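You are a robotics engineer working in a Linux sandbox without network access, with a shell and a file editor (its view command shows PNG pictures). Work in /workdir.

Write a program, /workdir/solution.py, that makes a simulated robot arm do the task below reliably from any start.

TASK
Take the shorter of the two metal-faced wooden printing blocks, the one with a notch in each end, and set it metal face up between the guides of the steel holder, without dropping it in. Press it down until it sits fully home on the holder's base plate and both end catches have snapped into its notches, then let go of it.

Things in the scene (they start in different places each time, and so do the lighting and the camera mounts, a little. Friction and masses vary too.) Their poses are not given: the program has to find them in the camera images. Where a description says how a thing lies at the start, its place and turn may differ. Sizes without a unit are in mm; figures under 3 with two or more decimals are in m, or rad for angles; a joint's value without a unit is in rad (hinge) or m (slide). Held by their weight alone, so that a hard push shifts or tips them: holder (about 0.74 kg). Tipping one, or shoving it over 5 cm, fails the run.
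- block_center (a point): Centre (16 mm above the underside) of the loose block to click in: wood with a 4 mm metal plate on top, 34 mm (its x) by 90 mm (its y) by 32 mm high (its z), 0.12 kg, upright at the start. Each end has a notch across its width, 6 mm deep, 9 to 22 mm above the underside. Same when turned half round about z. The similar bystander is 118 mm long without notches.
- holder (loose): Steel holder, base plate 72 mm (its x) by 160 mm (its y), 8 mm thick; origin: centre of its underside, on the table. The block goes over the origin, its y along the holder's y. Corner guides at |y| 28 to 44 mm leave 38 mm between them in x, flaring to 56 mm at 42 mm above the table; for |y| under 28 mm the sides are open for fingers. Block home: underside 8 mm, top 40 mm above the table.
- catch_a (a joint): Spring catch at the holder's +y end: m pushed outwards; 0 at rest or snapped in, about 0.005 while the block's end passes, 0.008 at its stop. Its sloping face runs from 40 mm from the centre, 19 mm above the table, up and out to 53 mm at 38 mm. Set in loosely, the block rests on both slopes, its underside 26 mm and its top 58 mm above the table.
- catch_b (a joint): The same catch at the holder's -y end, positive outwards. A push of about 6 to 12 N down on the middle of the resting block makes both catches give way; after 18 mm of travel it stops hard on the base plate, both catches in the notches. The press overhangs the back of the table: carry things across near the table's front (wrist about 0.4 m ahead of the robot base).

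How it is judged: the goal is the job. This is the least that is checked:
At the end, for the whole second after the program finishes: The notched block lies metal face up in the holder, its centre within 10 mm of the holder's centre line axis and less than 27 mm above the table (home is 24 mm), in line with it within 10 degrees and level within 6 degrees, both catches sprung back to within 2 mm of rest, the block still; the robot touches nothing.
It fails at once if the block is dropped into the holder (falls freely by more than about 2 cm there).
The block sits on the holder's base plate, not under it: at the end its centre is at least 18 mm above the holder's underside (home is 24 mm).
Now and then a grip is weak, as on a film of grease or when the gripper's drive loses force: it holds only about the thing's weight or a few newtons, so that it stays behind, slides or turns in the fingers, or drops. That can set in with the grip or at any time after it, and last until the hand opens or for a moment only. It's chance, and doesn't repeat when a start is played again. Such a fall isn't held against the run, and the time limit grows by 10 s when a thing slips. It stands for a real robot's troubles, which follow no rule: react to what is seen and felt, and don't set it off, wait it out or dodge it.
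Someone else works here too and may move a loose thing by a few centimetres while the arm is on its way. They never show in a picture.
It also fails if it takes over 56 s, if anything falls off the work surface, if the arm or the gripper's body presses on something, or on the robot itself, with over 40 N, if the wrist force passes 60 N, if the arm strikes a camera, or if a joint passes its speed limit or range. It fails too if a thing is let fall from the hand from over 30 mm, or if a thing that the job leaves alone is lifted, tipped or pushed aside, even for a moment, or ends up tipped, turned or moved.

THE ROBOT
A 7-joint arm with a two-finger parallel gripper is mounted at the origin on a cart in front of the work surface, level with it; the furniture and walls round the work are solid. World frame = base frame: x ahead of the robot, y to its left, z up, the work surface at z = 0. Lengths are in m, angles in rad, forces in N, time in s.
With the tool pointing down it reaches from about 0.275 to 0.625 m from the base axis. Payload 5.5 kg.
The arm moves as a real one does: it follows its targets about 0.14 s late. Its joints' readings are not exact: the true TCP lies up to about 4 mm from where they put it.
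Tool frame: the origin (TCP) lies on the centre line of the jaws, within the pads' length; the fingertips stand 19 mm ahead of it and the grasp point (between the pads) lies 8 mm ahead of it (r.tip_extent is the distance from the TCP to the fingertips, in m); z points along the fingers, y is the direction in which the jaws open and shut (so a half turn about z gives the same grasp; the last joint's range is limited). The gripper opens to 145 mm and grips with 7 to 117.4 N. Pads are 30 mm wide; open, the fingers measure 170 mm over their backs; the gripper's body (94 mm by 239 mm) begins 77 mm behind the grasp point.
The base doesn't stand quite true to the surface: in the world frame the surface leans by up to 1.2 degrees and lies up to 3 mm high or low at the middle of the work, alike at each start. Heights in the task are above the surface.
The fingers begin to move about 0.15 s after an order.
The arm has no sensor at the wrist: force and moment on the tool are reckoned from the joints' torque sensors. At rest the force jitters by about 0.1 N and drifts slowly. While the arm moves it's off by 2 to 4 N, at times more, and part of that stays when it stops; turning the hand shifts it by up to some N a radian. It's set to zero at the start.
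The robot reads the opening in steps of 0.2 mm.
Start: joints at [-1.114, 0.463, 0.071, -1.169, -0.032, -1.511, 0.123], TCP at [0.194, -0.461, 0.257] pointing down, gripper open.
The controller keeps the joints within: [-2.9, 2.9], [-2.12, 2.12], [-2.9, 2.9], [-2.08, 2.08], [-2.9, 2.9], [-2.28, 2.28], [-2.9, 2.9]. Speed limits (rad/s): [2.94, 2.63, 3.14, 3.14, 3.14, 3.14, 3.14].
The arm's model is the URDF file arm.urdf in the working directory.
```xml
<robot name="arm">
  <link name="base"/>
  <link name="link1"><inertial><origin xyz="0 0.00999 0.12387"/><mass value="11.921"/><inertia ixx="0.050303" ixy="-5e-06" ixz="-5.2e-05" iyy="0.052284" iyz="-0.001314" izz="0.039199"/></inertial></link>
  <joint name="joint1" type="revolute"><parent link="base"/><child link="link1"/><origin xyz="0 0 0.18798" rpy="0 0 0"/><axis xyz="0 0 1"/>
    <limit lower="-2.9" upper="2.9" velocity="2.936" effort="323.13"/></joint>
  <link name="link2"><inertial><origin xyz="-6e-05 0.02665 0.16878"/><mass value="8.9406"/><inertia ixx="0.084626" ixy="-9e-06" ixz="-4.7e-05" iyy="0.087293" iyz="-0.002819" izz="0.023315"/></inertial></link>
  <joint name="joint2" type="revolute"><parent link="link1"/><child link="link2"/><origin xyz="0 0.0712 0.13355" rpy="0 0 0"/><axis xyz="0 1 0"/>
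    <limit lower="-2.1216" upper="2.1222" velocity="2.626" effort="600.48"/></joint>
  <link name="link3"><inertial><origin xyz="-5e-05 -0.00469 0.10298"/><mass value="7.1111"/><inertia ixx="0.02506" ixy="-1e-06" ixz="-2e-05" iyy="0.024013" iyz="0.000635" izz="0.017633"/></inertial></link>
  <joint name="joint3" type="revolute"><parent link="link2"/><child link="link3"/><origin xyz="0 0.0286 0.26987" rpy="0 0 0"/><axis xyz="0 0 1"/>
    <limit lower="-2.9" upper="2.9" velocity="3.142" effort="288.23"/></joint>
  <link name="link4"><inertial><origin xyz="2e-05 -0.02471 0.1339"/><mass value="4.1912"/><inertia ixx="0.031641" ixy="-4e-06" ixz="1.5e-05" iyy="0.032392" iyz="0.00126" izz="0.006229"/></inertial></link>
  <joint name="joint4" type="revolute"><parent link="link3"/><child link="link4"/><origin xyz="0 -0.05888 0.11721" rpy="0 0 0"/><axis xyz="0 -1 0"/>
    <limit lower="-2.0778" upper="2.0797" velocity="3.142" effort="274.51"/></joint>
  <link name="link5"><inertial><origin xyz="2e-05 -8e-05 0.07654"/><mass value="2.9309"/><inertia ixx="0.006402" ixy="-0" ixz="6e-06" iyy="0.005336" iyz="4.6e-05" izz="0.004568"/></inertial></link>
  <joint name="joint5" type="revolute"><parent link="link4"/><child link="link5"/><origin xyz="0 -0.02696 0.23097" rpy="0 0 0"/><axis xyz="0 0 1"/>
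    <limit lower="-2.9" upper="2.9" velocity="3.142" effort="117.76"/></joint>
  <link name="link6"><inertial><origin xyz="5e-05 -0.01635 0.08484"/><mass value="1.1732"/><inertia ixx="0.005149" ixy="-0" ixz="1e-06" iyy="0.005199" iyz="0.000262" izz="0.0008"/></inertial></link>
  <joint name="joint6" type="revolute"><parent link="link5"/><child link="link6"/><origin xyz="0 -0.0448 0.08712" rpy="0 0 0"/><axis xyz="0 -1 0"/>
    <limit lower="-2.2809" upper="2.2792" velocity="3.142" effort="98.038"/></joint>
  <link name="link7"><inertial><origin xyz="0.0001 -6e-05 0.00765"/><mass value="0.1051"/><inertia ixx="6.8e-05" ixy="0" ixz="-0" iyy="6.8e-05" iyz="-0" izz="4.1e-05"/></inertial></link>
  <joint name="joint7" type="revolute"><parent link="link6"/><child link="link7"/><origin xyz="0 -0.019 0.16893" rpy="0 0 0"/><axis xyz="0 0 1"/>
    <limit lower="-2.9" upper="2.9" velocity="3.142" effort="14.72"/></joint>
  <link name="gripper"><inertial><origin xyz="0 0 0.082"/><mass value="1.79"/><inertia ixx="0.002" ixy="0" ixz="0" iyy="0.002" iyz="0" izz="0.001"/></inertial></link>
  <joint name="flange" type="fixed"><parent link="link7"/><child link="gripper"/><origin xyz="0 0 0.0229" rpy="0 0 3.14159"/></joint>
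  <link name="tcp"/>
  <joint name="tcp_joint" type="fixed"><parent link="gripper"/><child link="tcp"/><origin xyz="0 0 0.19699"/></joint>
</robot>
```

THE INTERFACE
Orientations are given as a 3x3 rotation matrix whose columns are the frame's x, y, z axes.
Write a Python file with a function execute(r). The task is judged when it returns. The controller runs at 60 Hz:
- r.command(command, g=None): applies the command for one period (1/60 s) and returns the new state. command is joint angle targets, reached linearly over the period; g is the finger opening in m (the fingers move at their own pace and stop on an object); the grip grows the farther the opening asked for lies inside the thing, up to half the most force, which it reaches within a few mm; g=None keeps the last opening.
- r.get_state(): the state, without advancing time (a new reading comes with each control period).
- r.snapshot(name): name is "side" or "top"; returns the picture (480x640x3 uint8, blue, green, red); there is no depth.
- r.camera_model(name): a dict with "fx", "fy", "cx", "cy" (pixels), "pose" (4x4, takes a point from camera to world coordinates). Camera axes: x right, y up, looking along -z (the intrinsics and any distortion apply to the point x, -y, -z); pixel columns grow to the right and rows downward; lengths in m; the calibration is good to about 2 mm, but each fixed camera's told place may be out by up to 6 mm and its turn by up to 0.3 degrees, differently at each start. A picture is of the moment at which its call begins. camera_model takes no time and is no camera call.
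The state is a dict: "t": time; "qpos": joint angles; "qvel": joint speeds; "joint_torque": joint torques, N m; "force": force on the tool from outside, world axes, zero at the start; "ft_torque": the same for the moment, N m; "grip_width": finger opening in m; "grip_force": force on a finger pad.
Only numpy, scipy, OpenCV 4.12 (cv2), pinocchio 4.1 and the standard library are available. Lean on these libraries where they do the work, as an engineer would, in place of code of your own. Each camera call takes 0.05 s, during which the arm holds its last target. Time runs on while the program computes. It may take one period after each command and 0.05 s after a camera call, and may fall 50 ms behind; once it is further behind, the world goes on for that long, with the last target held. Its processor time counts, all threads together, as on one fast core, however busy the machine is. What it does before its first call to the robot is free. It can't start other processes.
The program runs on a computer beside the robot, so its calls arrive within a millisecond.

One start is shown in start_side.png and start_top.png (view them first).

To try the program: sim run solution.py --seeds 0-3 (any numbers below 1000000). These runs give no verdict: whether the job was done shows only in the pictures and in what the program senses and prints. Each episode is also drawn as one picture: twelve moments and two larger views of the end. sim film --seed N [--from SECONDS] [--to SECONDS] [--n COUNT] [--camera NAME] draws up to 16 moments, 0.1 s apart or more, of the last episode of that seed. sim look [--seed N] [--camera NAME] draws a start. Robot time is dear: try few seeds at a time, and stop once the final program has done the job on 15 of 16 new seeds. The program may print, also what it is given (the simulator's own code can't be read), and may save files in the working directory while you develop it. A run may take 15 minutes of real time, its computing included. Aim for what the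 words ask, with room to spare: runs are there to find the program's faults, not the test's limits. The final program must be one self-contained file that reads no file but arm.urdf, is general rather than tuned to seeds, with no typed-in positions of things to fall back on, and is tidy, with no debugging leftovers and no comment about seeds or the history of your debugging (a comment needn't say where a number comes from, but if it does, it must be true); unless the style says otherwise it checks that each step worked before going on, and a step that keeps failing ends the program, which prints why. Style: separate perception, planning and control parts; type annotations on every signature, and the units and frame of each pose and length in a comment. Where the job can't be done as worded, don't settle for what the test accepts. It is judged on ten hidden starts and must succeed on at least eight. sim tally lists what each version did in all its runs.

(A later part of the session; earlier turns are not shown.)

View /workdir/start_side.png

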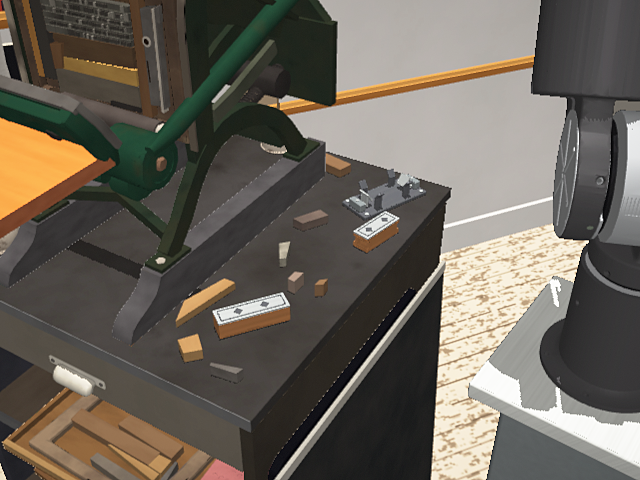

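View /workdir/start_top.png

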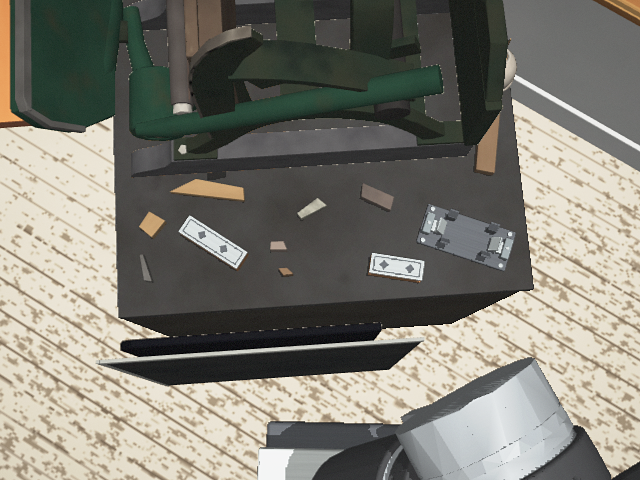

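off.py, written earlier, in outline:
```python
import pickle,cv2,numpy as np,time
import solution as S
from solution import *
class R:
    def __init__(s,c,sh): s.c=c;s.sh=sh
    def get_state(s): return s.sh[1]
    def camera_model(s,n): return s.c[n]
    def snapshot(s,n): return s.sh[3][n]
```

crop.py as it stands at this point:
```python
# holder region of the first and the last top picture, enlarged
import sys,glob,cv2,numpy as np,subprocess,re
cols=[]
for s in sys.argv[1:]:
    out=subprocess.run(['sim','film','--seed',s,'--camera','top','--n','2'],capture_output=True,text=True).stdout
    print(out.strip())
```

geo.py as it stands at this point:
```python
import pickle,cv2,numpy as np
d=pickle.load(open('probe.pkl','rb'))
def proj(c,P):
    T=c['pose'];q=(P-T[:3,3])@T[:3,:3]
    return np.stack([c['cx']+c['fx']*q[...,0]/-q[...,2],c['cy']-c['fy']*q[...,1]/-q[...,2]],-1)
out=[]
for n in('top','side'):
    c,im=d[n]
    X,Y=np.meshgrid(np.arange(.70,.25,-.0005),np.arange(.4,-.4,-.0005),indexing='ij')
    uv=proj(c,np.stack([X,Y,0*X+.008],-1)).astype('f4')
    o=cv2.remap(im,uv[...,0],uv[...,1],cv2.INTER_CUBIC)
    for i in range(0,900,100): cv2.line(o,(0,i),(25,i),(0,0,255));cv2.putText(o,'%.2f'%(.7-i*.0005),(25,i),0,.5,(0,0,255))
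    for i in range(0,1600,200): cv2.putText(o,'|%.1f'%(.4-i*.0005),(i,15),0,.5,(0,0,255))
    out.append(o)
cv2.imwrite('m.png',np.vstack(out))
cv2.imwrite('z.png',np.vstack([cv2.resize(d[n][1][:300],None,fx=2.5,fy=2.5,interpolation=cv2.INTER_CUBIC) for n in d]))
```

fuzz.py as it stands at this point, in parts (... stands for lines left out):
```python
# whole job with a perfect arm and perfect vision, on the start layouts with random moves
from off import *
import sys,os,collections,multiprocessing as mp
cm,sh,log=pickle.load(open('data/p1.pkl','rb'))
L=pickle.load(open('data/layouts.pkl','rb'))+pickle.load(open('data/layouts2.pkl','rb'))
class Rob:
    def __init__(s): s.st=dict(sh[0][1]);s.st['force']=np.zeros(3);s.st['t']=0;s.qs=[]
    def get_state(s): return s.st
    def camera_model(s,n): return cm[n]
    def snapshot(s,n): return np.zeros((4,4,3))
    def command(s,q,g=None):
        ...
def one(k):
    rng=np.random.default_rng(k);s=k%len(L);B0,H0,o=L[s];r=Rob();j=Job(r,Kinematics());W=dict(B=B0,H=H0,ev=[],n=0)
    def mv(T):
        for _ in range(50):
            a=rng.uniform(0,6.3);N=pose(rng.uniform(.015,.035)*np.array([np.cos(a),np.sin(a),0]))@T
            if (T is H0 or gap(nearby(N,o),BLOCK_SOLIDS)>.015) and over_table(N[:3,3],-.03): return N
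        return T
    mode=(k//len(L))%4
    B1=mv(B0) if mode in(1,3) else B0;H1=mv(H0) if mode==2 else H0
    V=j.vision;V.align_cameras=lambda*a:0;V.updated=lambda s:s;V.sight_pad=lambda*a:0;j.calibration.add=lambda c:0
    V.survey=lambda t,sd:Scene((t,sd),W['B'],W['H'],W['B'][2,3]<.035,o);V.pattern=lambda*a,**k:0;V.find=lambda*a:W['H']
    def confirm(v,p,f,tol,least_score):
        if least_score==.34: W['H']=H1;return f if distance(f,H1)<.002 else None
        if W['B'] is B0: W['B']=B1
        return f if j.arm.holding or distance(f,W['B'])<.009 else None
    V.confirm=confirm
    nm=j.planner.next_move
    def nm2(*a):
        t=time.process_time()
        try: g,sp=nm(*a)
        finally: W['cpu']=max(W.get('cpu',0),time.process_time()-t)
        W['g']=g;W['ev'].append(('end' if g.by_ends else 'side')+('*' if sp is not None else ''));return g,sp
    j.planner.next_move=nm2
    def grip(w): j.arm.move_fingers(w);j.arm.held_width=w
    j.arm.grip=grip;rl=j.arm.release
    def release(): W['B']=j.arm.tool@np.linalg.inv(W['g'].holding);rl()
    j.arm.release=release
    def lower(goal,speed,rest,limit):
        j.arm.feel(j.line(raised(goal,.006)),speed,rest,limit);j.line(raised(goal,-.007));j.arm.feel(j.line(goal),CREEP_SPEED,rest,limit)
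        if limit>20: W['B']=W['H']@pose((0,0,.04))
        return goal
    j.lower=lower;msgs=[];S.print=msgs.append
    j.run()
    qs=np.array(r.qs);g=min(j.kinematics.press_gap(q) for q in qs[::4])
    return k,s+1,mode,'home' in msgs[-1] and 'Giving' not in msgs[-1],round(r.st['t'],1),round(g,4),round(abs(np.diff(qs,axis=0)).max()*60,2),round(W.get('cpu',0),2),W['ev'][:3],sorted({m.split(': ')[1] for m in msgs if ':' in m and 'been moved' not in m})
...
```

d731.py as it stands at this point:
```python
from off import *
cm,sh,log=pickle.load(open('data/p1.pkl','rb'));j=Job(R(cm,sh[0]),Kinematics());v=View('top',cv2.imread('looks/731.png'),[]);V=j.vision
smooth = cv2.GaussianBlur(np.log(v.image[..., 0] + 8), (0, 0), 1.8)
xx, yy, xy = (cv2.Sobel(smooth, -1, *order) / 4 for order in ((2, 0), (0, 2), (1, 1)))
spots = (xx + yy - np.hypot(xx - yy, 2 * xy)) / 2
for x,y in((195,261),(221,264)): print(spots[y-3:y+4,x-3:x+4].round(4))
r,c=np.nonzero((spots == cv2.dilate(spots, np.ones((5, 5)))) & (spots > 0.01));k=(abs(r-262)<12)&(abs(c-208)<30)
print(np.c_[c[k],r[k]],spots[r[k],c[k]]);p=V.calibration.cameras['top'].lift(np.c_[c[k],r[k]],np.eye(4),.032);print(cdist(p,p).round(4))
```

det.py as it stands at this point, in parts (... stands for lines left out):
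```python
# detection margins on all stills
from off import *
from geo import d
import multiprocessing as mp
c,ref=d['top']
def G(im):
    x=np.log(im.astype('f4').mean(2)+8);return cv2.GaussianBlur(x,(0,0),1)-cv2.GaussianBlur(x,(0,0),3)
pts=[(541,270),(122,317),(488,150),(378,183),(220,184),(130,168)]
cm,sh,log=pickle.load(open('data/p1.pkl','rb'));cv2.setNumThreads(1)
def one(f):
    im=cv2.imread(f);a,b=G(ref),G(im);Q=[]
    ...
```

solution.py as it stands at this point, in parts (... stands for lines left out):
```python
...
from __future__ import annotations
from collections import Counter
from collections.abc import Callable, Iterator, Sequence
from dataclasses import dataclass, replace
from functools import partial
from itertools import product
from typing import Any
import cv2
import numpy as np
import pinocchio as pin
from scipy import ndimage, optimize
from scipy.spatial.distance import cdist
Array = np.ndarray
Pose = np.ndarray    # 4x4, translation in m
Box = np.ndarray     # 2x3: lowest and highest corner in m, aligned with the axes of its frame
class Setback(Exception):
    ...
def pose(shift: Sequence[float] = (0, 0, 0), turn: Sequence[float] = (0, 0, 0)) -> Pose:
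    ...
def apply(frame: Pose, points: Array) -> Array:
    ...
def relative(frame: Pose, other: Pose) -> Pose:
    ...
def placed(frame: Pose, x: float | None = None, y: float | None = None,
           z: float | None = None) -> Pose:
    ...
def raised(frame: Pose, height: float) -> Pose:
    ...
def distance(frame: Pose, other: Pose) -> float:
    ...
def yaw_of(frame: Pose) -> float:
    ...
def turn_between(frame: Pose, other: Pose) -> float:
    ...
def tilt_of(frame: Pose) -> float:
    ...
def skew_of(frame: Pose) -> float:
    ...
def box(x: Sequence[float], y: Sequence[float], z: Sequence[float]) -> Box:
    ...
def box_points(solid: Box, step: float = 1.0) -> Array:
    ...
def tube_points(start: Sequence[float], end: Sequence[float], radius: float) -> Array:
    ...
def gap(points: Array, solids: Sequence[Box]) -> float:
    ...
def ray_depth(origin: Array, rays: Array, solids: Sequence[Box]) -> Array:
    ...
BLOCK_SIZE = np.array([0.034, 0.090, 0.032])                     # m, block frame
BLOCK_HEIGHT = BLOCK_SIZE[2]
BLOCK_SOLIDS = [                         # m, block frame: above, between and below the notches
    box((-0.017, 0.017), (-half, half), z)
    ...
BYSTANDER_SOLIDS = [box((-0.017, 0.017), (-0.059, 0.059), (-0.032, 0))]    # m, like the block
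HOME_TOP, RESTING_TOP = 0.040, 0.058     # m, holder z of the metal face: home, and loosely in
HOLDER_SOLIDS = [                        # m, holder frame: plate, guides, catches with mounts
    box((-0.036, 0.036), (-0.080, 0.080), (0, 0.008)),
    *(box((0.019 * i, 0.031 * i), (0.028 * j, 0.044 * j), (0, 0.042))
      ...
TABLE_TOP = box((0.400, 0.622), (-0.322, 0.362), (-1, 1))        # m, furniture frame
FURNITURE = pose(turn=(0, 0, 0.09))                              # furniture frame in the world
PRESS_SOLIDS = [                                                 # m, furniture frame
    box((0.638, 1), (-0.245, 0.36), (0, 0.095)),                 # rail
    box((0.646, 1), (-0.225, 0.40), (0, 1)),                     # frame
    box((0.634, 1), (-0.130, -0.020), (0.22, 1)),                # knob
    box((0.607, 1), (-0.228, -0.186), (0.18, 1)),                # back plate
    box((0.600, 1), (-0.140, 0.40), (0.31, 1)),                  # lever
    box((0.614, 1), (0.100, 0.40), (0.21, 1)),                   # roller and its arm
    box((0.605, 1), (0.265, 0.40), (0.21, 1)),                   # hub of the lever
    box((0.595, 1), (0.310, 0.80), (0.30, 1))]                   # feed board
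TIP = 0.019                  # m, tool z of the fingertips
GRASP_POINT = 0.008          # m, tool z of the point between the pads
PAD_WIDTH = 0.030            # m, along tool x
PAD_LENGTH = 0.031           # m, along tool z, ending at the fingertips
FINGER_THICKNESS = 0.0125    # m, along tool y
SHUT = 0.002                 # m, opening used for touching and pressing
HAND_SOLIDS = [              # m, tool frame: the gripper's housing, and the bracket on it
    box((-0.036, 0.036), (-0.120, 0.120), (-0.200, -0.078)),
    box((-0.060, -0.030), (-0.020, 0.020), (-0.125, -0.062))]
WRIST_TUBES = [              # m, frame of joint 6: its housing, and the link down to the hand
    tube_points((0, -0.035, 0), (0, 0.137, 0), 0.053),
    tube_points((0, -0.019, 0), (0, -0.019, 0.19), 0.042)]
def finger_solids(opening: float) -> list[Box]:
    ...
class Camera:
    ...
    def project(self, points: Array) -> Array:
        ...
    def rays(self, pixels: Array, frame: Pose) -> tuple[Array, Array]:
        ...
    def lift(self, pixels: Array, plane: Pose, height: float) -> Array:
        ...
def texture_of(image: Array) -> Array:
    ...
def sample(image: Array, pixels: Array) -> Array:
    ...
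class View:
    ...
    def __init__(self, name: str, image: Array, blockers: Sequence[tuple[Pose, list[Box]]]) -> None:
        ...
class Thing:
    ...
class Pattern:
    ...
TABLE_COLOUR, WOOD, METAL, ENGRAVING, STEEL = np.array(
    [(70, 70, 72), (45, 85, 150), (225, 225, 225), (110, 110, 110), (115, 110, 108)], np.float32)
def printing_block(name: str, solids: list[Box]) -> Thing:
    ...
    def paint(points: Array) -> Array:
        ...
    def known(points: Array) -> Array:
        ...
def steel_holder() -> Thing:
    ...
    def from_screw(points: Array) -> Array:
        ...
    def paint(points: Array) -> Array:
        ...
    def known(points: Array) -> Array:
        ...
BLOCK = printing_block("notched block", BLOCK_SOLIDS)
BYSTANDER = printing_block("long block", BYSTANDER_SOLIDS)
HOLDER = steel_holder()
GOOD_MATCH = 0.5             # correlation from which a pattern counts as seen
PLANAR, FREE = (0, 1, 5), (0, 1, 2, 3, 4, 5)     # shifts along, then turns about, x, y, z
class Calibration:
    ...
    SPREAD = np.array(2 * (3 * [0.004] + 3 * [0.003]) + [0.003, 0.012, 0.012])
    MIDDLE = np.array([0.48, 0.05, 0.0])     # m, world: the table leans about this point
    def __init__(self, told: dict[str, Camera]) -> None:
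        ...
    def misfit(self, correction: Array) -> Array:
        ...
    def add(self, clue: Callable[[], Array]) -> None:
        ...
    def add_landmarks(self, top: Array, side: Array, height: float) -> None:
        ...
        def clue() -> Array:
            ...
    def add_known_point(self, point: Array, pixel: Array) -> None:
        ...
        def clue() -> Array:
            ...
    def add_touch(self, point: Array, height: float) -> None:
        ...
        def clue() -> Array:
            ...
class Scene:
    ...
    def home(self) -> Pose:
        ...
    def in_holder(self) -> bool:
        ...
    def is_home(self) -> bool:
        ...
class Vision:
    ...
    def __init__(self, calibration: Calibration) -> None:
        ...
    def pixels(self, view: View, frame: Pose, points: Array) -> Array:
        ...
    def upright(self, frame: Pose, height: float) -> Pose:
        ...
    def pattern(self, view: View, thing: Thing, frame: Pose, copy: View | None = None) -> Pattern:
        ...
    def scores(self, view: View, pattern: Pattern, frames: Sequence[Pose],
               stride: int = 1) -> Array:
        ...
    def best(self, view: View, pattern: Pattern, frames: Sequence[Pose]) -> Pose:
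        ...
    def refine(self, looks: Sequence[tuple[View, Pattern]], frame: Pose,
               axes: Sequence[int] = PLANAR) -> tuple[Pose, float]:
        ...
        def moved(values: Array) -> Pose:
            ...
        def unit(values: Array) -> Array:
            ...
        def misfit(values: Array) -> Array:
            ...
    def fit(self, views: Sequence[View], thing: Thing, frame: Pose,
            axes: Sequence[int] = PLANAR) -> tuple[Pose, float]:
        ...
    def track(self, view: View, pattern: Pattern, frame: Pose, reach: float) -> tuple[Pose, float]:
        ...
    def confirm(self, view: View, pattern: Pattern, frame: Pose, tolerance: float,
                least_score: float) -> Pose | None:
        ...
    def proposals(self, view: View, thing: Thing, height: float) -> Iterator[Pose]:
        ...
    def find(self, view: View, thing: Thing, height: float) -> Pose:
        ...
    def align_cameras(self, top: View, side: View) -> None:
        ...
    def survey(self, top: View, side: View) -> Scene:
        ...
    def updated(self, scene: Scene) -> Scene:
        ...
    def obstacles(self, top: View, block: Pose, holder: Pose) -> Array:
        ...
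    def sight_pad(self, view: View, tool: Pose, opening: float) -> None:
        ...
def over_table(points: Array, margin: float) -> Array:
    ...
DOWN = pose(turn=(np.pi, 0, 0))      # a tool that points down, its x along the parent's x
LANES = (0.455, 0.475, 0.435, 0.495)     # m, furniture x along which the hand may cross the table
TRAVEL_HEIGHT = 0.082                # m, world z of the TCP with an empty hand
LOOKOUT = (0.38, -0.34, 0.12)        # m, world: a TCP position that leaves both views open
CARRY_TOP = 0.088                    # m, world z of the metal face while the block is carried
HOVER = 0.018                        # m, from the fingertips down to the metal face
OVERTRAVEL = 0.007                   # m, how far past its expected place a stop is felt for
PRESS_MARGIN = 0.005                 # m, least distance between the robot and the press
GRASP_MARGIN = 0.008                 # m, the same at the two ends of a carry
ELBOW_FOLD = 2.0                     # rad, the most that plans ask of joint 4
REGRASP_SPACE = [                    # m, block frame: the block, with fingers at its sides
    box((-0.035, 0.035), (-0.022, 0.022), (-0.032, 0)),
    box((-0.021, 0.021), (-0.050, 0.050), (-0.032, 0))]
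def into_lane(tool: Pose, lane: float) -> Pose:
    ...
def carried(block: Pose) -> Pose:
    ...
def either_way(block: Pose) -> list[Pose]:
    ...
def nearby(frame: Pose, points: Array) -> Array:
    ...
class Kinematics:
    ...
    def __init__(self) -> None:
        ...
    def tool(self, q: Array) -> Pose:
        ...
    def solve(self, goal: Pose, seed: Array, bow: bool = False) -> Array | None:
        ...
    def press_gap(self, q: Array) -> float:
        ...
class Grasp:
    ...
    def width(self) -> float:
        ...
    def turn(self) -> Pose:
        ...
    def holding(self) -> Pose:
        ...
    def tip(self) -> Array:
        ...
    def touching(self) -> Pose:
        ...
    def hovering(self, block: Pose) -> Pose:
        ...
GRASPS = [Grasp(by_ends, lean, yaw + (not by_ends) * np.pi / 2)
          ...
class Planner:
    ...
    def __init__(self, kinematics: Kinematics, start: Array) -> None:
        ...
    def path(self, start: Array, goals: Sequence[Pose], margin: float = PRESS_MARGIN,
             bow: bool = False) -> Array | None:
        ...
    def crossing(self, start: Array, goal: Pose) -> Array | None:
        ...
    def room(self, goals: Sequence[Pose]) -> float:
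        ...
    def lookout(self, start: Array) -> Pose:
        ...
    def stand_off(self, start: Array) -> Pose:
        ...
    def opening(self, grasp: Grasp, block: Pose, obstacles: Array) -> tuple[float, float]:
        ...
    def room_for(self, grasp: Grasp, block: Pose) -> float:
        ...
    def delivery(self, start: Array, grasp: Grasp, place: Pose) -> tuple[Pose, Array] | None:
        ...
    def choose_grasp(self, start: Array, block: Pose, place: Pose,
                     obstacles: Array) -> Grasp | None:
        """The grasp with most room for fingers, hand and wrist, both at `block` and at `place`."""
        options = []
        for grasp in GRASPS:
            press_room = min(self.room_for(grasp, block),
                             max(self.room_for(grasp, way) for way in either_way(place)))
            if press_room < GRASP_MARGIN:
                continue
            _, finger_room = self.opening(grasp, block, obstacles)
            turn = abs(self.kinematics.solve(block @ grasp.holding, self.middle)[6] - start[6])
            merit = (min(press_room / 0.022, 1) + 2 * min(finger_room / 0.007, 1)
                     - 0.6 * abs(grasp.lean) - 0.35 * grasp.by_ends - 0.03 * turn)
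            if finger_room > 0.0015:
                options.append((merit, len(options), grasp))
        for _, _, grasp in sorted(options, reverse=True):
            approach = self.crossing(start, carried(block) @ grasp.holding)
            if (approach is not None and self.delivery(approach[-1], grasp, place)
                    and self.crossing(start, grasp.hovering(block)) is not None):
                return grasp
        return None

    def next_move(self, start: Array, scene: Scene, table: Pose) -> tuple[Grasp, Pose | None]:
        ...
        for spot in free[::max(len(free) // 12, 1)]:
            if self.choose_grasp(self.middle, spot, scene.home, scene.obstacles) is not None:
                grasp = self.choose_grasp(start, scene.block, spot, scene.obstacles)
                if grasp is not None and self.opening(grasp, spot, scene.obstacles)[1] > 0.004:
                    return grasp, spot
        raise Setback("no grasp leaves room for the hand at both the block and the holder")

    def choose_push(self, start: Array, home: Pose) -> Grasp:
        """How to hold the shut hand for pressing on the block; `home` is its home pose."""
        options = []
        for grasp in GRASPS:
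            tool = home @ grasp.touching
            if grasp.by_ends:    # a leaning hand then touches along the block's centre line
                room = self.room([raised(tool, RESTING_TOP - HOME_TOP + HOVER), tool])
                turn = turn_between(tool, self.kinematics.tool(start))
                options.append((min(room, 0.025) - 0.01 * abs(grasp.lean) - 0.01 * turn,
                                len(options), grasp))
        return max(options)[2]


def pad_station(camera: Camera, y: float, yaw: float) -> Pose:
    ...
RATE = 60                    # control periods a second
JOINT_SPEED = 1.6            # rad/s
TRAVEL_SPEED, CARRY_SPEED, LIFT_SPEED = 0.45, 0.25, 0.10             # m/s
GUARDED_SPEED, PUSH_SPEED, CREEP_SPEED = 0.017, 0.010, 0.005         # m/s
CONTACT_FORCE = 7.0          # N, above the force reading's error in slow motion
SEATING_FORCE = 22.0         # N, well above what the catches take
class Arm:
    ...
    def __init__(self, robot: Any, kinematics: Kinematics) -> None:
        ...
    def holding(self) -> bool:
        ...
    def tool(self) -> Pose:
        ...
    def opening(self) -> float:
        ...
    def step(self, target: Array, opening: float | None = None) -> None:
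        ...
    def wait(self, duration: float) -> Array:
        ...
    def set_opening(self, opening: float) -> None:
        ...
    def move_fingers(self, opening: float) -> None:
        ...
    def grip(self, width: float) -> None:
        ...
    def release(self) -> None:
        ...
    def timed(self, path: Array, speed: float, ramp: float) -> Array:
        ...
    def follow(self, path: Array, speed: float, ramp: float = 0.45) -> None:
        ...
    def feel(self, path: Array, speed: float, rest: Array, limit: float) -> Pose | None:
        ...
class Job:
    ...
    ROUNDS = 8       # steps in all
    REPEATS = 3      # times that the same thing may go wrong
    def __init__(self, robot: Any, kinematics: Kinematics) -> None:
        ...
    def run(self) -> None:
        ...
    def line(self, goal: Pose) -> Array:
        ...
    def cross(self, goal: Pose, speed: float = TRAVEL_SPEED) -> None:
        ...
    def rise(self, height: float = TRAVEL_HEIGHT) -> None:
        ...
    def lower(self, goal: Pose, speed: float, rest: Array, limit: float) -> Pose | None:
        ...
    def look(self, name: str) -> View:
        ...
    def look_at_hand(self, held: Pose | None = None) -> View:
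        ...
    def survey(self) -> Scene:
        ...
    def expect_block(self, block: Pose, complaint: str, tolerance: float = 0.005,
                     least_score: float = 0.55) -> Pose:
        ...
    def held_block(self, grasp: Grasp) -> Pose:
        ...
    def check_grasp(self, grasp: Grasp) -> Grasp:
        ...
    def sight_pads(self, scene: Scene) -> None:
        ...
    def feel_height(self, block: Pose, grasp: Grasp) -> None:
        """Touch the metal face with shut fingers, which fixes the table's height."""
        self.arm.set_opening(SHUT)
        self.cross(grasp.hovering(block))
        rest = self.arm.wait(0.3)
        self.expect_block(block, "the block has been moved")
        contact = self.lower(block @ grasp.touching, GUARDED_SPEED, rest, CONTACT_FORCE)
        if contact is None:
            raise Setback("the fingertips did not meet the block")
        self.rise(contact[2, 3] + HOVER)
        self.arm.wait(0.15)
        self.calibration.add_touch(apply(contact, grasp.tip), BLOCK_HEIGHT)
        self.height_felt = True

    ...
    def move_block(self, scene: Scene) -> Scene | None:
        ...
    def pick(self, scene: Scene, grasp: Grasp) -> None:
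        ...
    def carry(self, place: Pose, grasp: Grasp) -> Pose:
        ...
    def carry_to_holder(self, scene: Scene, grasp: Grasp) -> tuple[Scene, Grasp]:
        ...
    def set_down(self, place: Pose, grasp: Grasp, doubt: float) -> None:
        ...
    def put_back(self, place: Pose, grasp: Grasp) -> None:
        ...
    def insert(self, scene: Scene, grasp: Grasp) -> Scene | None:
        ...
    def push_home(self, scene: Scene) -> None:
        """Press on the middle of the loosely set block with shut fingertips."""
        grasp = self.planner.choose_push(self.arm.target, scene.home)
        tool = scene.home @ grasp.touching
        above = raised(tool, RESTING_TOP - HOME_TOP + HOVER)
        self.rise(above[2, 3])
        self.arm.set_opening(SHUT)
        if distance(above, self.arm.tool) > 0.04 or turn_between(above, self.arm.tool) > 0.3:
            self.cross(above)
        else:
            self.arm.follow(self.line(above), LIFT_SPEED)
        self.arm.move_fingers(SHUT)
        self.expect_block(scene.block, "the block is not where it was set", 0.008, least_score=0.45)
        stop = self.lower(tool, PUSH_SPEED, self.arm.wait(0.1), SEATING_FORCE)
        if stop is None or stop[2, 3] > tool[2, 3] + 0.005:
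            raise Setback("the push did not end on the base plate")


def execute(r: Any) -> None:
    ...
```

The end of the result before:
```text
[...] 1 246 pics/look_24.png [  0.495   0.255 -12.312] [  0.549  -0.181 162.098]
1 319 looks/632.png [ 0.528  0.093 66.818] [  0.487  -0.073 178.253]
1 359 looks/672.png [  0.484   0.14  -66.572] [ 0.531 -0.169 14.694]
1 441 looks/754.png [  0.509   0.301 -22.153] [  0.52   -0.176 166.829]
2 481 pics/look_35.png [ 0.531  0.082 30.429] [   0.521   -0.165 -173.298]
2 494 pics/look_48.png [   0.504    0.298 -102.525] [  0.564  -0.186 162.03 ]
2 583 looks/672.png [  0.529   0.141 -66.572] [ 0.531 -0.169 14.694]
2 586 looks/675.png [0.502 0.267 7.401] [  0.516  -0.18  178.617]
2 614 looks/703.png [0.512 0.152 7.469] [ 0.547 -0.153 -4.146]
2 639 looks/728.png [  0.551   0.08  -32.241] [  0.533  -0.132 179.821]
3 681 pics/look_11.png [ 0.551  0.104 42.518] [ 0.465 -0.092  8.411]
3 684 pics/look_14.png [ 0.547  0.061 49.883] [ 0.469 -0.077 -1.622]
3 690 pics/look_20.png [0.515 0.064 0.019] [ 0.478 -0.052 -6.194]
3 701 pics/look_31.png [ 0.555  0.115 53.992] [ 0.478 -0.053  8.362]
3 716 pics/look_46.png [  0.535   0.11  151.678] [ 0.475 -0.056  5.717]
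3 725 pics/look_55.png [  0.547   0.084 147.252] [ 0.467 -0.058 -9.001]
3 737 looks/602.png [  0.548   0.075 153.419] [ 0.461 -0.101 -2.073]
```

```bash
cd /workdir && cp v23.py solution.py && awk 'length>100' solution.py; OMP_NUM_THREADS=1 python3 fuzz.py 1 | sed 's/np.float64//g' | cut -c1-170; md5sum solution.py; sim run solution.py --seeds 509 | grep -v drawn; sim run solution.py --seeds 715 | grep -v drawn
```

```text
(178, 179, 0, False, 5.0, (0.0263), (1.6), 6.07, [], ['no grasp leaves room for the hand at both the block and the holder.'])
ok 0.9955156950672646 t [21.1  24.3  27.09 43.4 ] gap [0.0084 0.0118 0.0203 0.0236] qd 1.6 cpu 6.07 Counter({'end': 114, 'side': 108, 'side*': 3})
5a93145daae2afc7ba660bc49ee69ad6  solution.py
seed 509: ran (9.72 s, 3.17 s of it while the program computed)
  peaks (forces smoothed over 0.04 s; joint_speed as a share of its limit): {'wrist_N': 3.88, 'joint_speed': 0.5}
  printed:
    Setback at 4.0 s: no grasp leaves room for the hand at both the block and the holder.
    Setback at 6.6 s: no grasp leaves room for the hand at both the block and the holder.
    Setback at 6.6 s: no grasp leaves room for the hand at both the block and the holder.
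    Giving up, since 3 times no grasp leaves room for the hand at both the block and the holder.
1 run
seed 715: ran (32.94 s, 4.09 s of it while the program computed)
  peaks (forces smoothed over 0.04 s; joint_speed as a share of its limit): {'wrist_N': 26.82, 'joint_speed': 0.51}; upsets: ['block was moved 33 mm at 2.9 s']
  printed:
    Setback at 3.9 s: no grasp leaves room for the hand at both the block and the holder.
    The block is home in the holder.
1 run
```

```bash
cd /workdir && cat > w509.py <<'E'
from off import *
cm,shots,log,corr=pickle.load(open('data/r_268614.pkl','rb'));j=Job(R(cm,(0,shots[0][1])),Kinematics());j.calibration.misfit(corr);V=j.vision;PL=j.planner;K=j.kinematics
sc=V.survey(View('top',shots[-2][2],[]),View('side',shots[-1][2],[]));q=log[-1]['qpos']
for l in(.12,.15,.18,.21,.24):
  for g in(Grasp(True,l,0),Grasp(True,-l,np.pi)):
    print(g,round(PL.room_for(g,sc.block),4),[round(PL.room_for(g,w),4) for w in either_way(sc.home)],'hover',round(PL.room([g.hovering(sc.block)]),4),PL.crossing(q,g.hovering(sc.block)) is not None)
    for w in either_way(sc.home):
        x=K.solve(raised(w@g.holding,-.007),PL.middle);y=K.solve(carried(w)@g.holding,PL.middle);print('      ',x,None if y is None else round(K.press_gap(y),4))
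try: print(PL.next_move(q,sc,j.calibration.table))
except Setback as e: print(e)
E
python3 w509.py
```

```text
Grasp(by_ends=True, lean=0.12, yaw=0, sag=0.0) 0.0063 [1.0, 0.0] hover 0.0 False
       [-0.0601  0.4957  0.0708 -1.8785 -0.0473 -0.662  -0.0735] 1.0
       None None
Grasp(by_ends=True, lean=-0.12, yaw=3.141592653589793, sag=0.0) 0.0063 [0.0, np.float64(0.0406)] hover 0.0 False
       None None
       [-0.0307  0.6812  0.0708 -1.5316 -0.0714 -1.0635 -0.0426] 0.0406
Grasp(by_ends=True, lean=0.15, yaw=0, sag=0.0) 0.0099 [1.0, 0.0] hover 0.0016 False
       [-0.0642  0.4769  0.0708 -1.9189 -0.042  -0.6105 -0.0805] 1.0
       None None
Grasp(by_ends=True, lean=-0.15, yaw=3.141592653589793, sag=0.0) 0.0099 [0.0, np.float64(0.0295)] hover 0.0016 False
       None None
       [-0.0274  0.7083  0.0708 -1.4849 -0.0734 -1.1131 -0.0407] 0.0295
Grasp(by_ends=True, lean=0.18, yaw=0, sag=0.0) 0.0135 [1.0, 0.0] hover 0.0055 False
       [-0.0686  0.4594  0.0708 -1.9586 -0.0357 -0.5585 -0.0889] 1.0
       None None
Grasp(by_ends=True, lean=-0.18, yaw=3.141592653589793, sag=0.0) 0.0135 [0.0, np.float64(0.0184)] hover 0.0055 False
       None None
       [-0.0242  0.7363  0.0708 -1.4374 -0.0753 -1.1627 -0.0391] 0.0184
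Grasp(by_ends=True, lean=0.21, yaw=0, sag=0.0) 0.0171 [1.0, 0.0] hover 0.0089 True
       [-0.0731  0.443   0.0708 -1.9975 -0.0279 -0.506  -0.099 ] 1.0
       None None
Grasp(by_ends=True, lean=-0.21, yaw=3.141592653589793, sag=0.0) 0.0171 [0.0, np.float64(0.0068)] hover 0.0089 True
       None None
       [-0.0211  0.7651  0.0708 -1.3888 -0.0771 -1.2125 -0.0378] 0.0068
Grasp(by_ends=True, lean=0.24, yaw=0, sag=0.0) 0.0207 [0.0, 0.0] hover 0.0131 True
       [-0.0778  0.428   0.0708 -2.0355 -0.0181 -0.4532 -0.1113] 1.0
       None None
Grasp(by_ends=True, lean=-0.24, yaw=3.141592653589793, sag=0.0) 0.0207 [0.0, np.float64(0.0)] hover 0.0131 True
       None None
       [-0.018   0.7948  0.0708 -1.3392 -0.0789 -1.2625 -0.0368] 0.0
no grasp leaves room for the hand at both the block and the holder
```

```bash
cd /workdir && python3 - <<'E'
s=open('solution.py').read()
def rep(a,b):
    global s
    assert s.count(a)==1,a
    s=s.replace(a,b)
rep('''            if (approach is not None and self.delivery(approach[-1], grasp, place)
                    and self.crossing(start, grasp.hovering(block)) is not None):
                return grasp
        return None
''','''            if approach is not None and self.delivery(approach[-1], grasp, place):
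                return grasp
        return None
''')
rep('''    def choose_push(self''','''    def choose_touch(self, start: Array, block: Pose, grasp: Grasp) -> Grasp:
        """How to hold the shut hand for touching the block: as like `grasp` as there is room."""
        for touch in sorted(GRASPS, key=lambda other: turn_between(grasp.turn, other.turn)):
            hover = touch.hovering(block)
            if (self.room([hover, raised(block @ touch.touching, -OVERTRAVEL)]) > PRESS_MARGIN
                    and self.crossing(start, hover) is not None):
                return touch
        raise Setback("the hand has no room to touch the block")

    def choose_push(self''')
rep('''        self.arm.set_opening(SHUT)
        self.cross(grasp.hovering(block))
''','''        touch = self.planner.choose_touch(self.arm.target, block, grasp)
        self.arm.set_opening(SHUT)
        self.cross(touch.hovering(block))
''')
rep("contact = self.lower(block @ grasp.touching,","contact = self.lower(block @ touch.touching,")
rep("apply(contact, grasp.tip)","apply(contact, touch.tip)")
open('solution.py','w').write(s)
f=open('fuzz.py').read()
f=f.replace("L=pickle.load(open('data/layouts.pkl','rb'))+pickle.load(open('data/layouts2.pkl','rb'))","L=[(l[0],l[1],l[3]) for l in pickle.load(open('data/layouts3.pkl','rb'))]+[c[1:] for c in pickle.load(open('data/dead.pkl','rb'))[-1:]]")
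f=f.replace("gap(nearby(N,o),BLOCK_SOLIDS)>.015)","gap(nearby(N,o),BLOCK_SOLIDS)>.015 and N[0,3]<.555)")
f=f.replace("    def grip(w)","    ct=j.planner.choose_touch\n    def ct2(q,b,g):\n        t=ct(q,b,g)\n        if t!=g: W['ev'].append('touch%.1f'%turn_between(t.turn,g.turn))\n        return t\n    j.planner.choose_touch=ct2\n    def grip(w)")
open('fuzz.py','w').write(f)
E
awk 'length>100' solution.py; python3 w509.py | tail -1; OMP_NUM_THREADS=1 python3 pl.py | head -7; OMP_NUM_THREADS=1 python3 fuzz.py 2 | sed 's/np.float64//g' | cut -c1-270
```

```text
(Grasp(by_ends=True, lean=0.18, yaw=0.0, sag=0.0), None)
0 Counter({'direct': 220, 'regrasp': 3, 'direct+': 1})
1 Counter({'direct': 211, 'regrasp': 9, 'dead': 4})
2 Counter({'direct': 212, 'regrasp': 7, 'dead': 5})
3 Counter({'direct': 72, 'dead': 7, 'regrasp': 1})
direct [0.14 0.21 0.39]
regrasp [0.81 1.81 4.85]
dead [1.81 3.07 3.26]
(268, 44, 1, True, 47.9, (0.007), (1.6), 2.0, ['end', 'side*', 'end'], [])
(271, 47, 1, False, 7.8, (0.0264), (1.6), 3.83, ['side'], ['no grasp leaves room for the hand at both the block and the holder.'])
(360, 136, 1, True, 47.6, (0.0126), (1.6), 0.57, ['side*', 'side*', 'end'], [])
(364, 140, 1, False, 8.8, (0.0162), (1.6), 3.87, ['end'], ['no grasp leaves room for the hand at both the block and the holder.'])
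ok 0.9955555555555555 t [21.545 26.1   31.4   47.9  ] gap [0.0065 0.0101 0.019  0.0235] qd 1.6 cpu 3.87 Counter({'end': 343, 'side': 327, 'side*': 13, 'touch0.1': 9})
```

```bash
cd /workdir && sed -i 's/raised(block @ touch.touching, -OVERTRAVEL)\]) > PRESS_MARGIN/raised(block @ touch.touching, -OVERTRAVEL)]) > GRASP_MARGIN/; s/^GRASP_MARGIN = 0.008  .*/GRASP_MARGIN = 0.008                 # m, the same where the block is touched, taken or put/' solution.py && grep -n GRASP_MARGIN solution.py && OMP_NUM_THREADS=1 python3 fuzz.py 2 | sed 's/np.float64//g' | cut -c1-270; md5sum solution.py; sim run solution.py --seeds 509 | grep -v drawn
```

```text
608:GRASP_MARGIN = 0.008                 # m, the same where the block is touched, taken or put
831:            if press_room < GRASP_MARGIN:
865:            if (self.room([hover, raised(block @ touch.touching, -OVERTRAVEL)]) > GRASP_MARGIN
(268, 44, 1, True, 47.9, (0.007), (1.6), 3.48, ['end', 'side*', 'end'], [])
(271, 47, 1, False, 7.8, (0.0264), (1.6), 4.59, ['side'], ['no grasp leaves room for the hand at both the block and the holder.'])
(327, 103, 1, True, 35.2, (0.0093), (1.6), 1.22, ['side*', 'end', 'touch1.6'], ['the hand has no free way across the table.'])
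(360, 136, 1, True, 47.6, (0.0126), (1.6), 0.97, ['side*', 'side*', 'end'], [])
(364, 140, 1, False, 8.8, (0.0162), (1.6), 3.76, ['end'], ['no grasp leaves room for the hand at both the block and the holder.'])
ok 0.9955555555555555 t [21.545 26.1   31.51  47.9  ] gap [0.007  0.0101 0.019  0.0235] qd 1.6 cpu 4.59 Counter({'end': 343, 'side': 327, 'side*': 13, 'touch0.1': 9, 'touch1.6': 1})
fe8c641c78081e449d37f0cfd5181cc1  solution.py
seed 509: ran (28.39 s, 1.14 s of it while the program computed)
  peaks (forces smoothed over 0.04 s; joint_speed as a share of its limit): {'wrist_N': 24.91, 'joint_speed': 0.51}
  printed:
    The block is home in the holder.
1 run
```

```bash
cd /workdir && sim run solution.py --seeds 800-803 | grep -v drawn
```

```text
seed 800: ran (27.63 s, 1.38 s of it while the program computed)
  peaks (forces smoothed over 0.04 s; joint_speed as a share of its limit): {'wrist_N': 29.12, 'joint_speed': 0.51}; upsets: ['block was moved 15 mm at 1.9 s']
  printed:
    Setback at 5.3 s: the block has been moved.
    The block is home in the holder.
seed 801: ran (26.64 s, 1.02 s of it while the program computed)
  peaks (forces smoothed over 0.04 s; joint_speed as a share of its limit): {'wrist_N': 11.95, 'joint_speed': 0.51}
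  printed:
    The block is home in the holder.
seed 802: ran (26.38 s, 1.12 s of it while the program computed)
  peaks (forces smoothed over 0.04 s; joint_speed as a share of its limit): {'wrist_N': 26.42, 'joint_speed': 0.51}
  printed:
    The block is home in the holder.
seed 803: ran (31.66 s, 1.29 s of it while the program computed)
  peaks (forces smoothed over 0.04 s; joint_speed as a share of its limit): {'wrist_N': 25.63, 'joint_speed': 0.51}; upsets: ['block was moved 28 mm at 2.0 s']
  printed:
    Setback at 6.0 s: the block has been moved.
    The block is home in the holder.
4 run
```

```bash
cd /workdir && sim run solution.py --seeds 804-807 | grep -v drawn
```

```text
seed 804: ran (28.47 s, 1.63 s of it while the program computed)
  peaks (forces smoothed over 0.04 s; joint_speed as a share of its limit): {'wrist_N': 22.71, 'joint_speed': 0.51}; upsets: ['block was moved 20 mm at 1.7 s']
  printed:
    Setback at 5.6 s: the block has been moved.
    The block is home in the holder.
seed 805: ran (27.75 s, 0.93 s of it while the program computed)
  peaks (forces smoothed over 0.04 s; joint_speed as a share of its limit): {'wrist_N': 27.08, 'joint_speed': 0.51}
  printed:
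    The block is home in the holder.
seed 806: ran (25.82 s, 1.0 s of it while the program computed)
  peaks (forces smoothed over 0.04 s; joint_speed as a share of its limit): {'wrist_N': 24.78, 'joint_speed': 0.51}
  printed:
    The block is home in the holder.
seed 807: ran (31.63 s, 1.23 s of it while the program computed)
  peaks (forces smoothed over 0.04 s; joint_speed as a share of its limit): {'wrist_N': 24.67, 'joint_speed': 0.51}; upsets: ['block was moved 32 mm at 2.9 s']
  printed:
    Setback at 5.7 s: the block has been moved.
    The block is home in the holder.
4 run
```

```bash
cd /workdir && sim run solution.py --seeds 808-811 | grep -v drawn
```

```text
seed 808: ran (36.09 s, 1.24 s of it while the program computed)
  peaks (forces smoothed over 0.04 s; joint_speed as a share of its limit): {'wrist_N': 24.26, 'joint_speed': 0.51}; upsets: ['block was moved 28 mm at 3.3 s']
  printed:
    Setback at 6.8 s: the block has been moved.
    The block is home in the holder.
seed 809: ran (30.08 s, 1.1 s of it while the program computed)
  peaks (forces smoothed over 0.04 s; joint_speed as a share of its limit): {'wrist_N': 27.11, 'joint_speed': 0.51}
  printed:
    The block is home in the holder.
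seed 810: ran (32.83 s, 1.32 s of it while the program computed)
  peaks (forces smoothed over 0.04 s; joint_speed as a share of its limit): {'wrist_N': 23.56, 'joint_speed': 0.51}
  printed:
    The block is home in the holder.
seed 811: ran (27.56 s, 1.07 s of it while the program computed)
  peaks (forces smoothed over 0.04 s; joint_speed as a share of its limit): {'wrist_N': 26.15, 'joint_speed': 0.51}
  printed:
    The block is home in the holder.
4 run
```

```bash
cd /workdir && sim run solution.py --seeds 812-815 | grep -v drawn; sim tally | tail -8; cat > crop.py <<'E'
# holder in the first and last top picture of each episode, rectified
from off import *
import sys,subprocess
cm,sh,log=pickle.load(open('data/p1.pkl','rb'));V=Job(R(cm,sh[0]),Kinematics()).vision;rows=[]
for s in sys.argv[1:]:
    f=subprocess.run(['sim','film','--seed',s,'--camera','top','--n','2'],capture_output=True,text=True).stdout.split()[-1]
    im=cv2.imread(f);o=[]
    for k in(0,600):
        v=View('top',cv2.resize(im[:450,k:k+600],(640,480),interpolation=cv2.INTER_CUBIC),[])
        try: H=V.find(v,HOLDER,0)
        except Setback: print('miss',s,k)
        if H[1,1]<0:H=either_way(H)[1]
        y,x=np.meshgrid(np.arange(.085,-.085,-.0004),np.arange(.032,-.032,-.0004))
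        a=sample(v.image,V.pixels(v,H,np.dstack([x,y,0*x+.039])));a=255*(a/np.percentile(a,99.5)).clip(0,1)**.8;o.append(a)
    a=np.vstack(o).astype('u1').copy();cv2.putText(a,s,(190,20),0,.6,(0,255,255),2);rows.append(cv2.copyMakeBorder(a,0,8,0,4,0))
cv2.imwrite('z.png',np.vstack([np.hstack(rows[i:i+4]) for i in range(0,len(rows),4)]))
E
python3 crop.py $(seq 800 815)
```

View /workdir/z.png

```text
seed 812: ran (25.8 s, 0.97 s of it while the program computed)
  peaks (forces smoothed over 0.04 s; joint_speed as a share of its limit): {'wrist_N': 21.25, 'joint_speed': 0.51}
  printed:
    The block is home in the holder.
seed 813: ran (32.82 s, 1.17 s of it while the program computed)
  peaks (forces smoothed over 0.04 s; joint_speed as a share of its limit): {'wrist_N': 42.58, 'joint_speed': 0.51}; upsets: ['block was moved 20 mm at 2.9 s']
  printed:
    Setback at 6.4 s: the block has been moved.
    The block is home in the holder.
seed 814: ran (29.31 s, 1.07 s of it while the program computed)
  peaks (forces smoothed over 0.04 s; joint_speed as a share of its limit): {'wrist_N': 27.93, 'joint_speed': 0.51}
  printed:
    The block is home in the holder.
seed 815: ran (26.33 s, 1.03 s of it while the program computed)
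  peaks (forces smoothed over 0.04 s; joint_speed as a share of its limit): {'wrist_N': 21.56, 'joint_speed': 0.51}
  printed:
    The block is home in the holder.
4 run
version 21, devB.py: 1 runs, on seeds 304; peak wrist force 27 N, highest fall 0 mm, largest shift of a thing to be left alone 0 mm
version 22, solution.py: 8 runs, on seeds 400-407; peak wrist force 25 N, highest fall 1 mm, largest shift of a thing to be left alone 0 mm
version 23, dev.py: 1 runs, on seeds 404; peak wrist force 23 N, highest fall 1 mm, largest shift of a thing to be left alone 0 mm
version 24, devA.py: 1 runs, on seeds 404; peak wrist force 26 N, highest fall 1 mm, largest shift of a thing to be left alone 0 mm
version 25, solution.py: 12 runs, on seeds 500-511; peak wrist force 38 N, highest fall 1 mm, largest shift of a thing to be left alone 0 mm
version 26, dev.py: 1 runs, on seeds 509; peak wrist force 4 N, highest fall 0 mm, largest shift of a thing to be left alone 0 mm
version 27, solution.py: 2 runs, on seeds 509,715; peak wrist force 27 N, highest fall 0 mm, largest shift of a thing to be left alone 0 mm
version 28, solution.py as it stands: 17 runs, on seeds 509,800-815; peak wrist force 43 N, highest fall 1 mm, largest shift of a thing to be left alone 0 mm
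miss 800 0
Traceback (most recent call last):
  File "/workdir/crop.py", line 12, in <module>
    if H[1,1]<0:H=either_way(H)[1]
       ^
NameError: name 'H' is not defined
```

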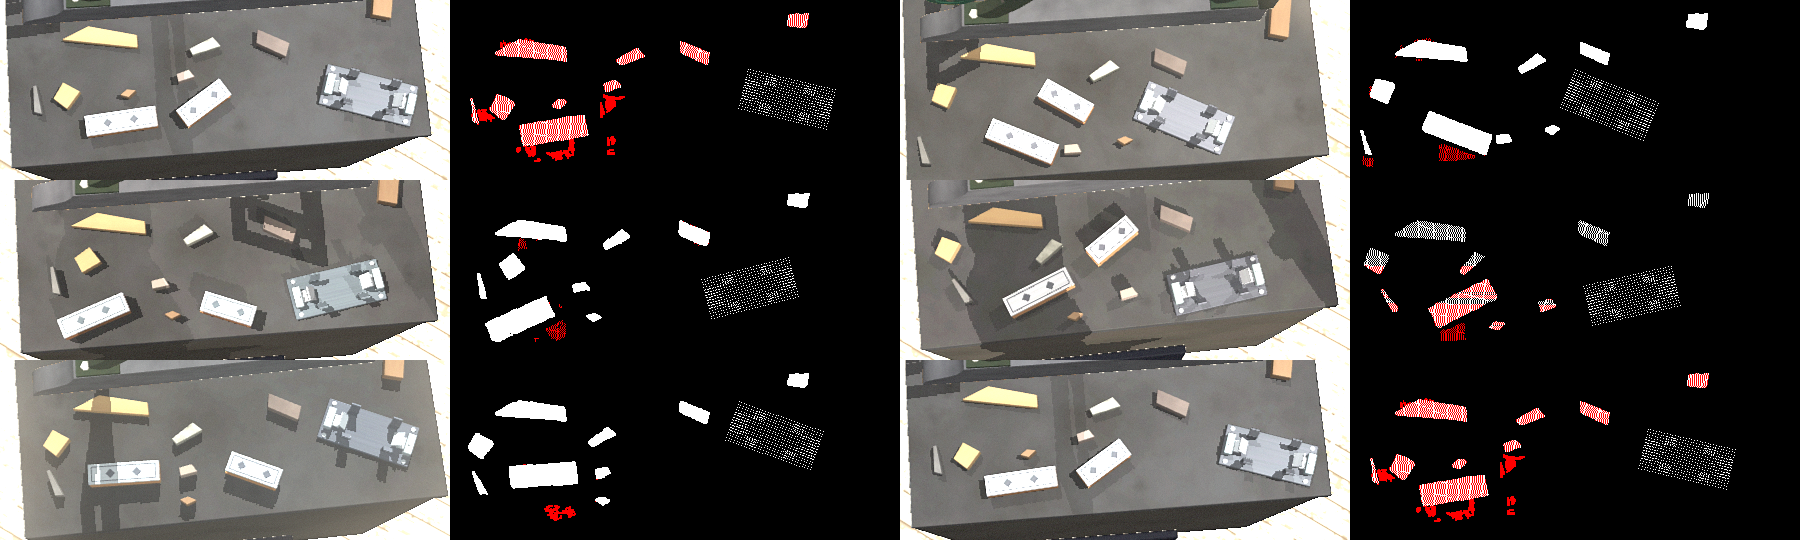

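```bash
cd /workdir && python3 - <<'E'
s=open('crop.py').read();d=open('det.py').read()
pre=d[d.index('from geo'):d.index('cm,sh,log')].replace('import multiprocessing as mp\n','')
s=s.replace('import sys,subprocess\n','import sys,subprocess\n'+pre)
s=s.replace("    for k in(0,600):\n        v=View('top',cv2.resize(im[:450,k:k+600],(640,480),interpolation=cv2.INTER_CUBIC),[])",
"""    I=[cv2.resize(im[:450,k:k+600],(640,480),interpolation=cv2.INTER_CUBIC) for k in(0,600)];a,b=G(ref),G(I[0]);Q=[]
    for x,y in pts:
        m=cv2.matchTemplate(b[y-50:y+50,x-50:x+50],a[y-18:y+18,x-18:x+18],cv2.TM_CCOEFF_NORMED);l=cv2.minMaxLoc(m)[3];Q.append((x+l[0]-32,y+l[1]-32))
    A,_=cv2.estimateAffinePartial2D(np.float32(Q),np.float32(pts),ransacReprojThreshold=3);Hs=[]
    for k in(0,1):
        v=View('top',cv2.warpAffine(I[k],A,(640,480),flags=cv2.INTER_CUBIC),[])""")
s=s.replace("        if H[1,1]<0","        Hs.append(H)\n        if k:print(s,'holder shift %.1f'%(1000*distance(*Hs)))\n        if H[1,1]<0")
open('crop.py','w').write(s)
E
python3 crop.py $(seq 800 815) && cp z.png z3.png
```

View /workdir/z3.png

```text
800 holder shift 1.8
801 holder shift 4.6
802 holder shift 0.7
803 holder shift 3.2
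804 holder shift 0.6
805 holder shift 3.6
806 holder shift 3.0
807 holder shift 0.3
808 holder shift 4.1
809 holder shift 3.2
810 holder shift 0.4
811 holder shift 0.4
812 holder shift 4.1
813 holder shift 4.0
814 holder shift 3.2
815 holder shift 2.0
```

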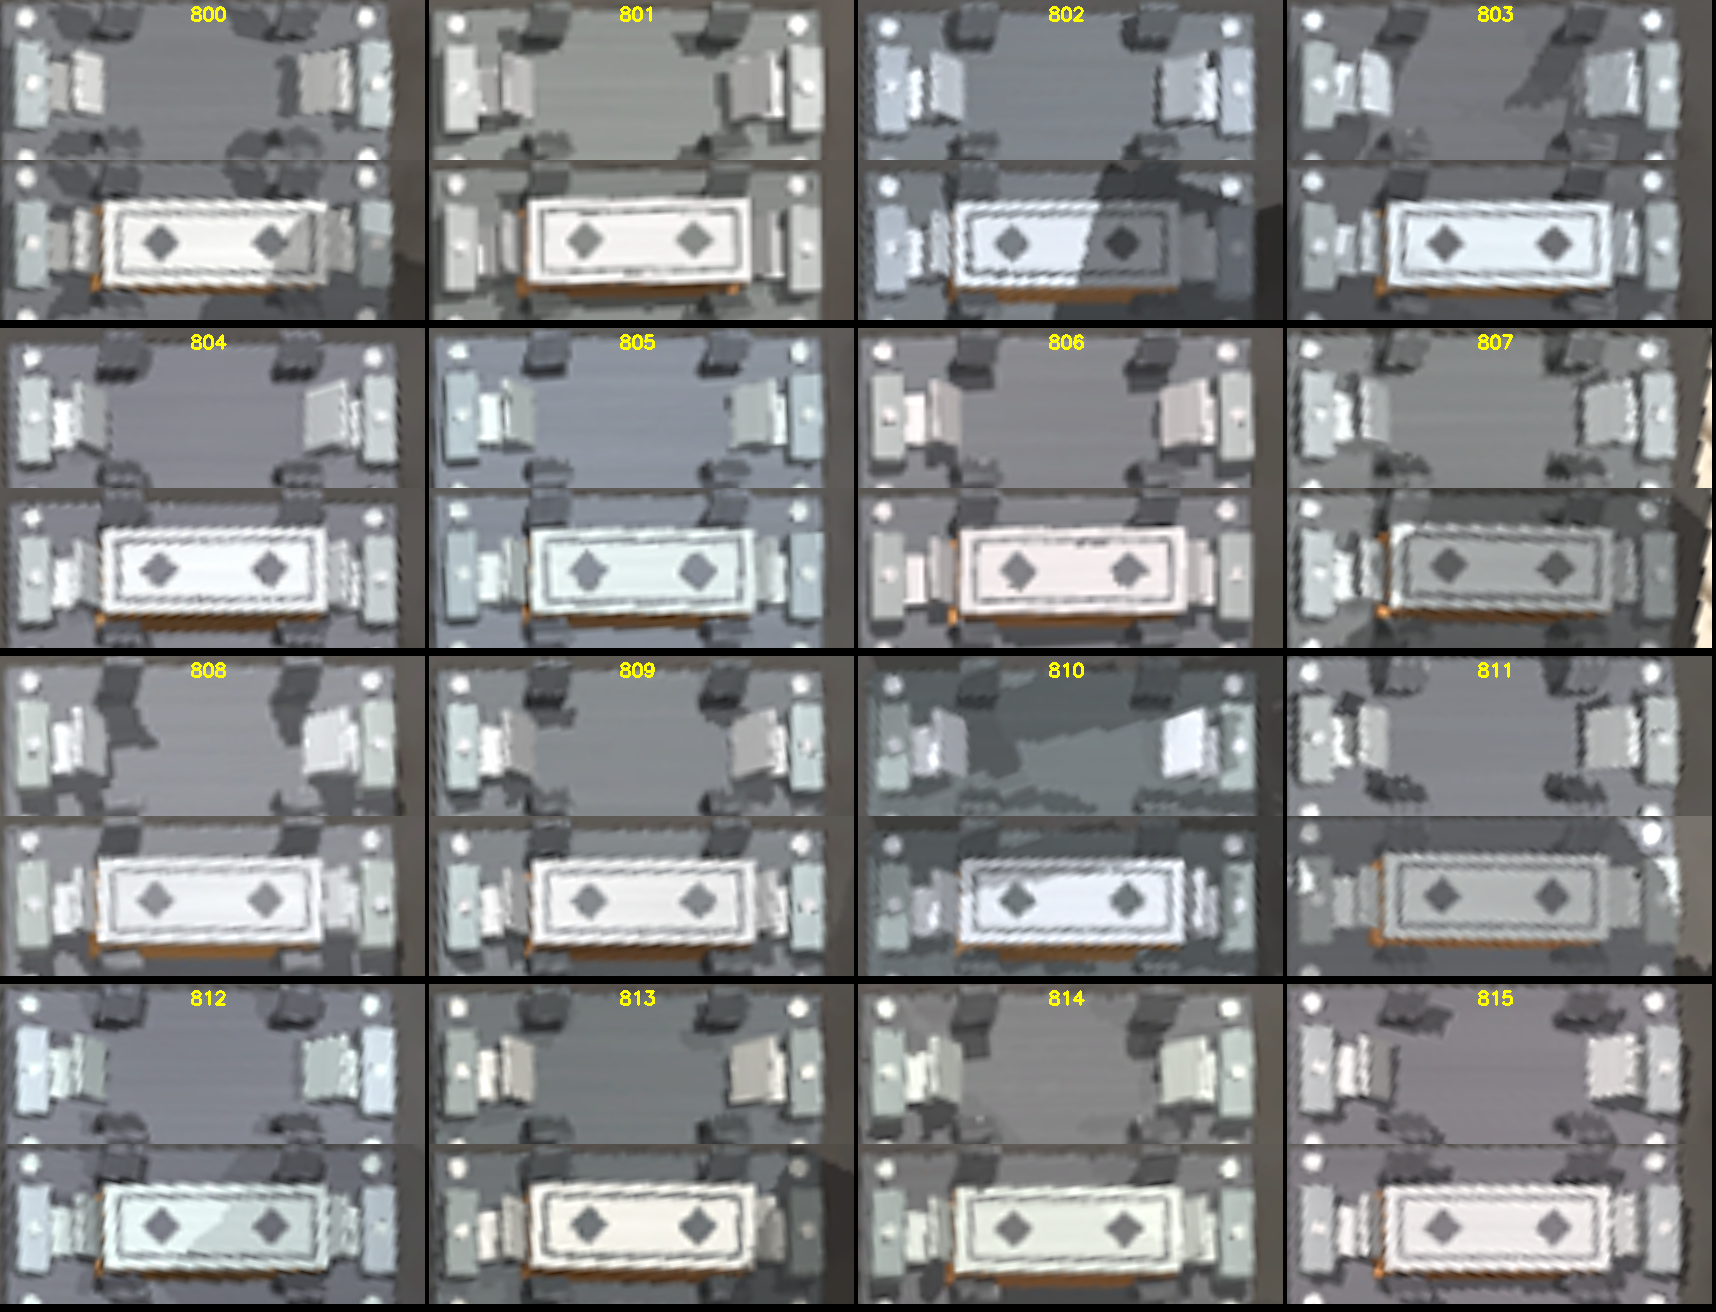

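```bash
cd /workdir && md5sum solution.py && python3 - <<'E'
import ast,re
s=open('solution.py').read();t=ast.parse(s)
print('unannotated',[f.name for f in ast.walk(t) if isinstance(f,ast.FunctionDef) and (f.returns is None or any(a.annotation is None and a.arg!='self' for a in f.args.args))])
print('unused',[n for n in {f.name for f in ast.walk(t) if isinstance(f,ast.FunctionDef)}|set(re.findall(r'^([A-Z_]+) =',s,re.M)) if len(re.findall(r'\b'+n+r'\b',s))<2])
print([l.strip() for l in s.splitlines() if re.search(r'print\(|open\(|pickle|debug|TODO',l)],len(s.splitlines()))
E
sim tally | tail -1
```

```text
fe8c641c78081e449d37f0cfd5181cc1  solution.py
unannotated []
unused ['execute']
['print("The block is home in the holder.")', 'print(f"Setback at {self.arm.state[\'t\']:.1f} s: {setback}.")', 'print(f"Giving up, since {self.REPEATS} times {setback}.")', 'print(f"Giving up: after {self.ROUNDS} rounds the block is not seen to be home.")'] 1302
version 28, solution.py as it stands: 17 runs, on seeds 509,800-815; peak wrist force 43 N, highest fall 1 mm, largest shift of a thing to be left alone 0 mm
```

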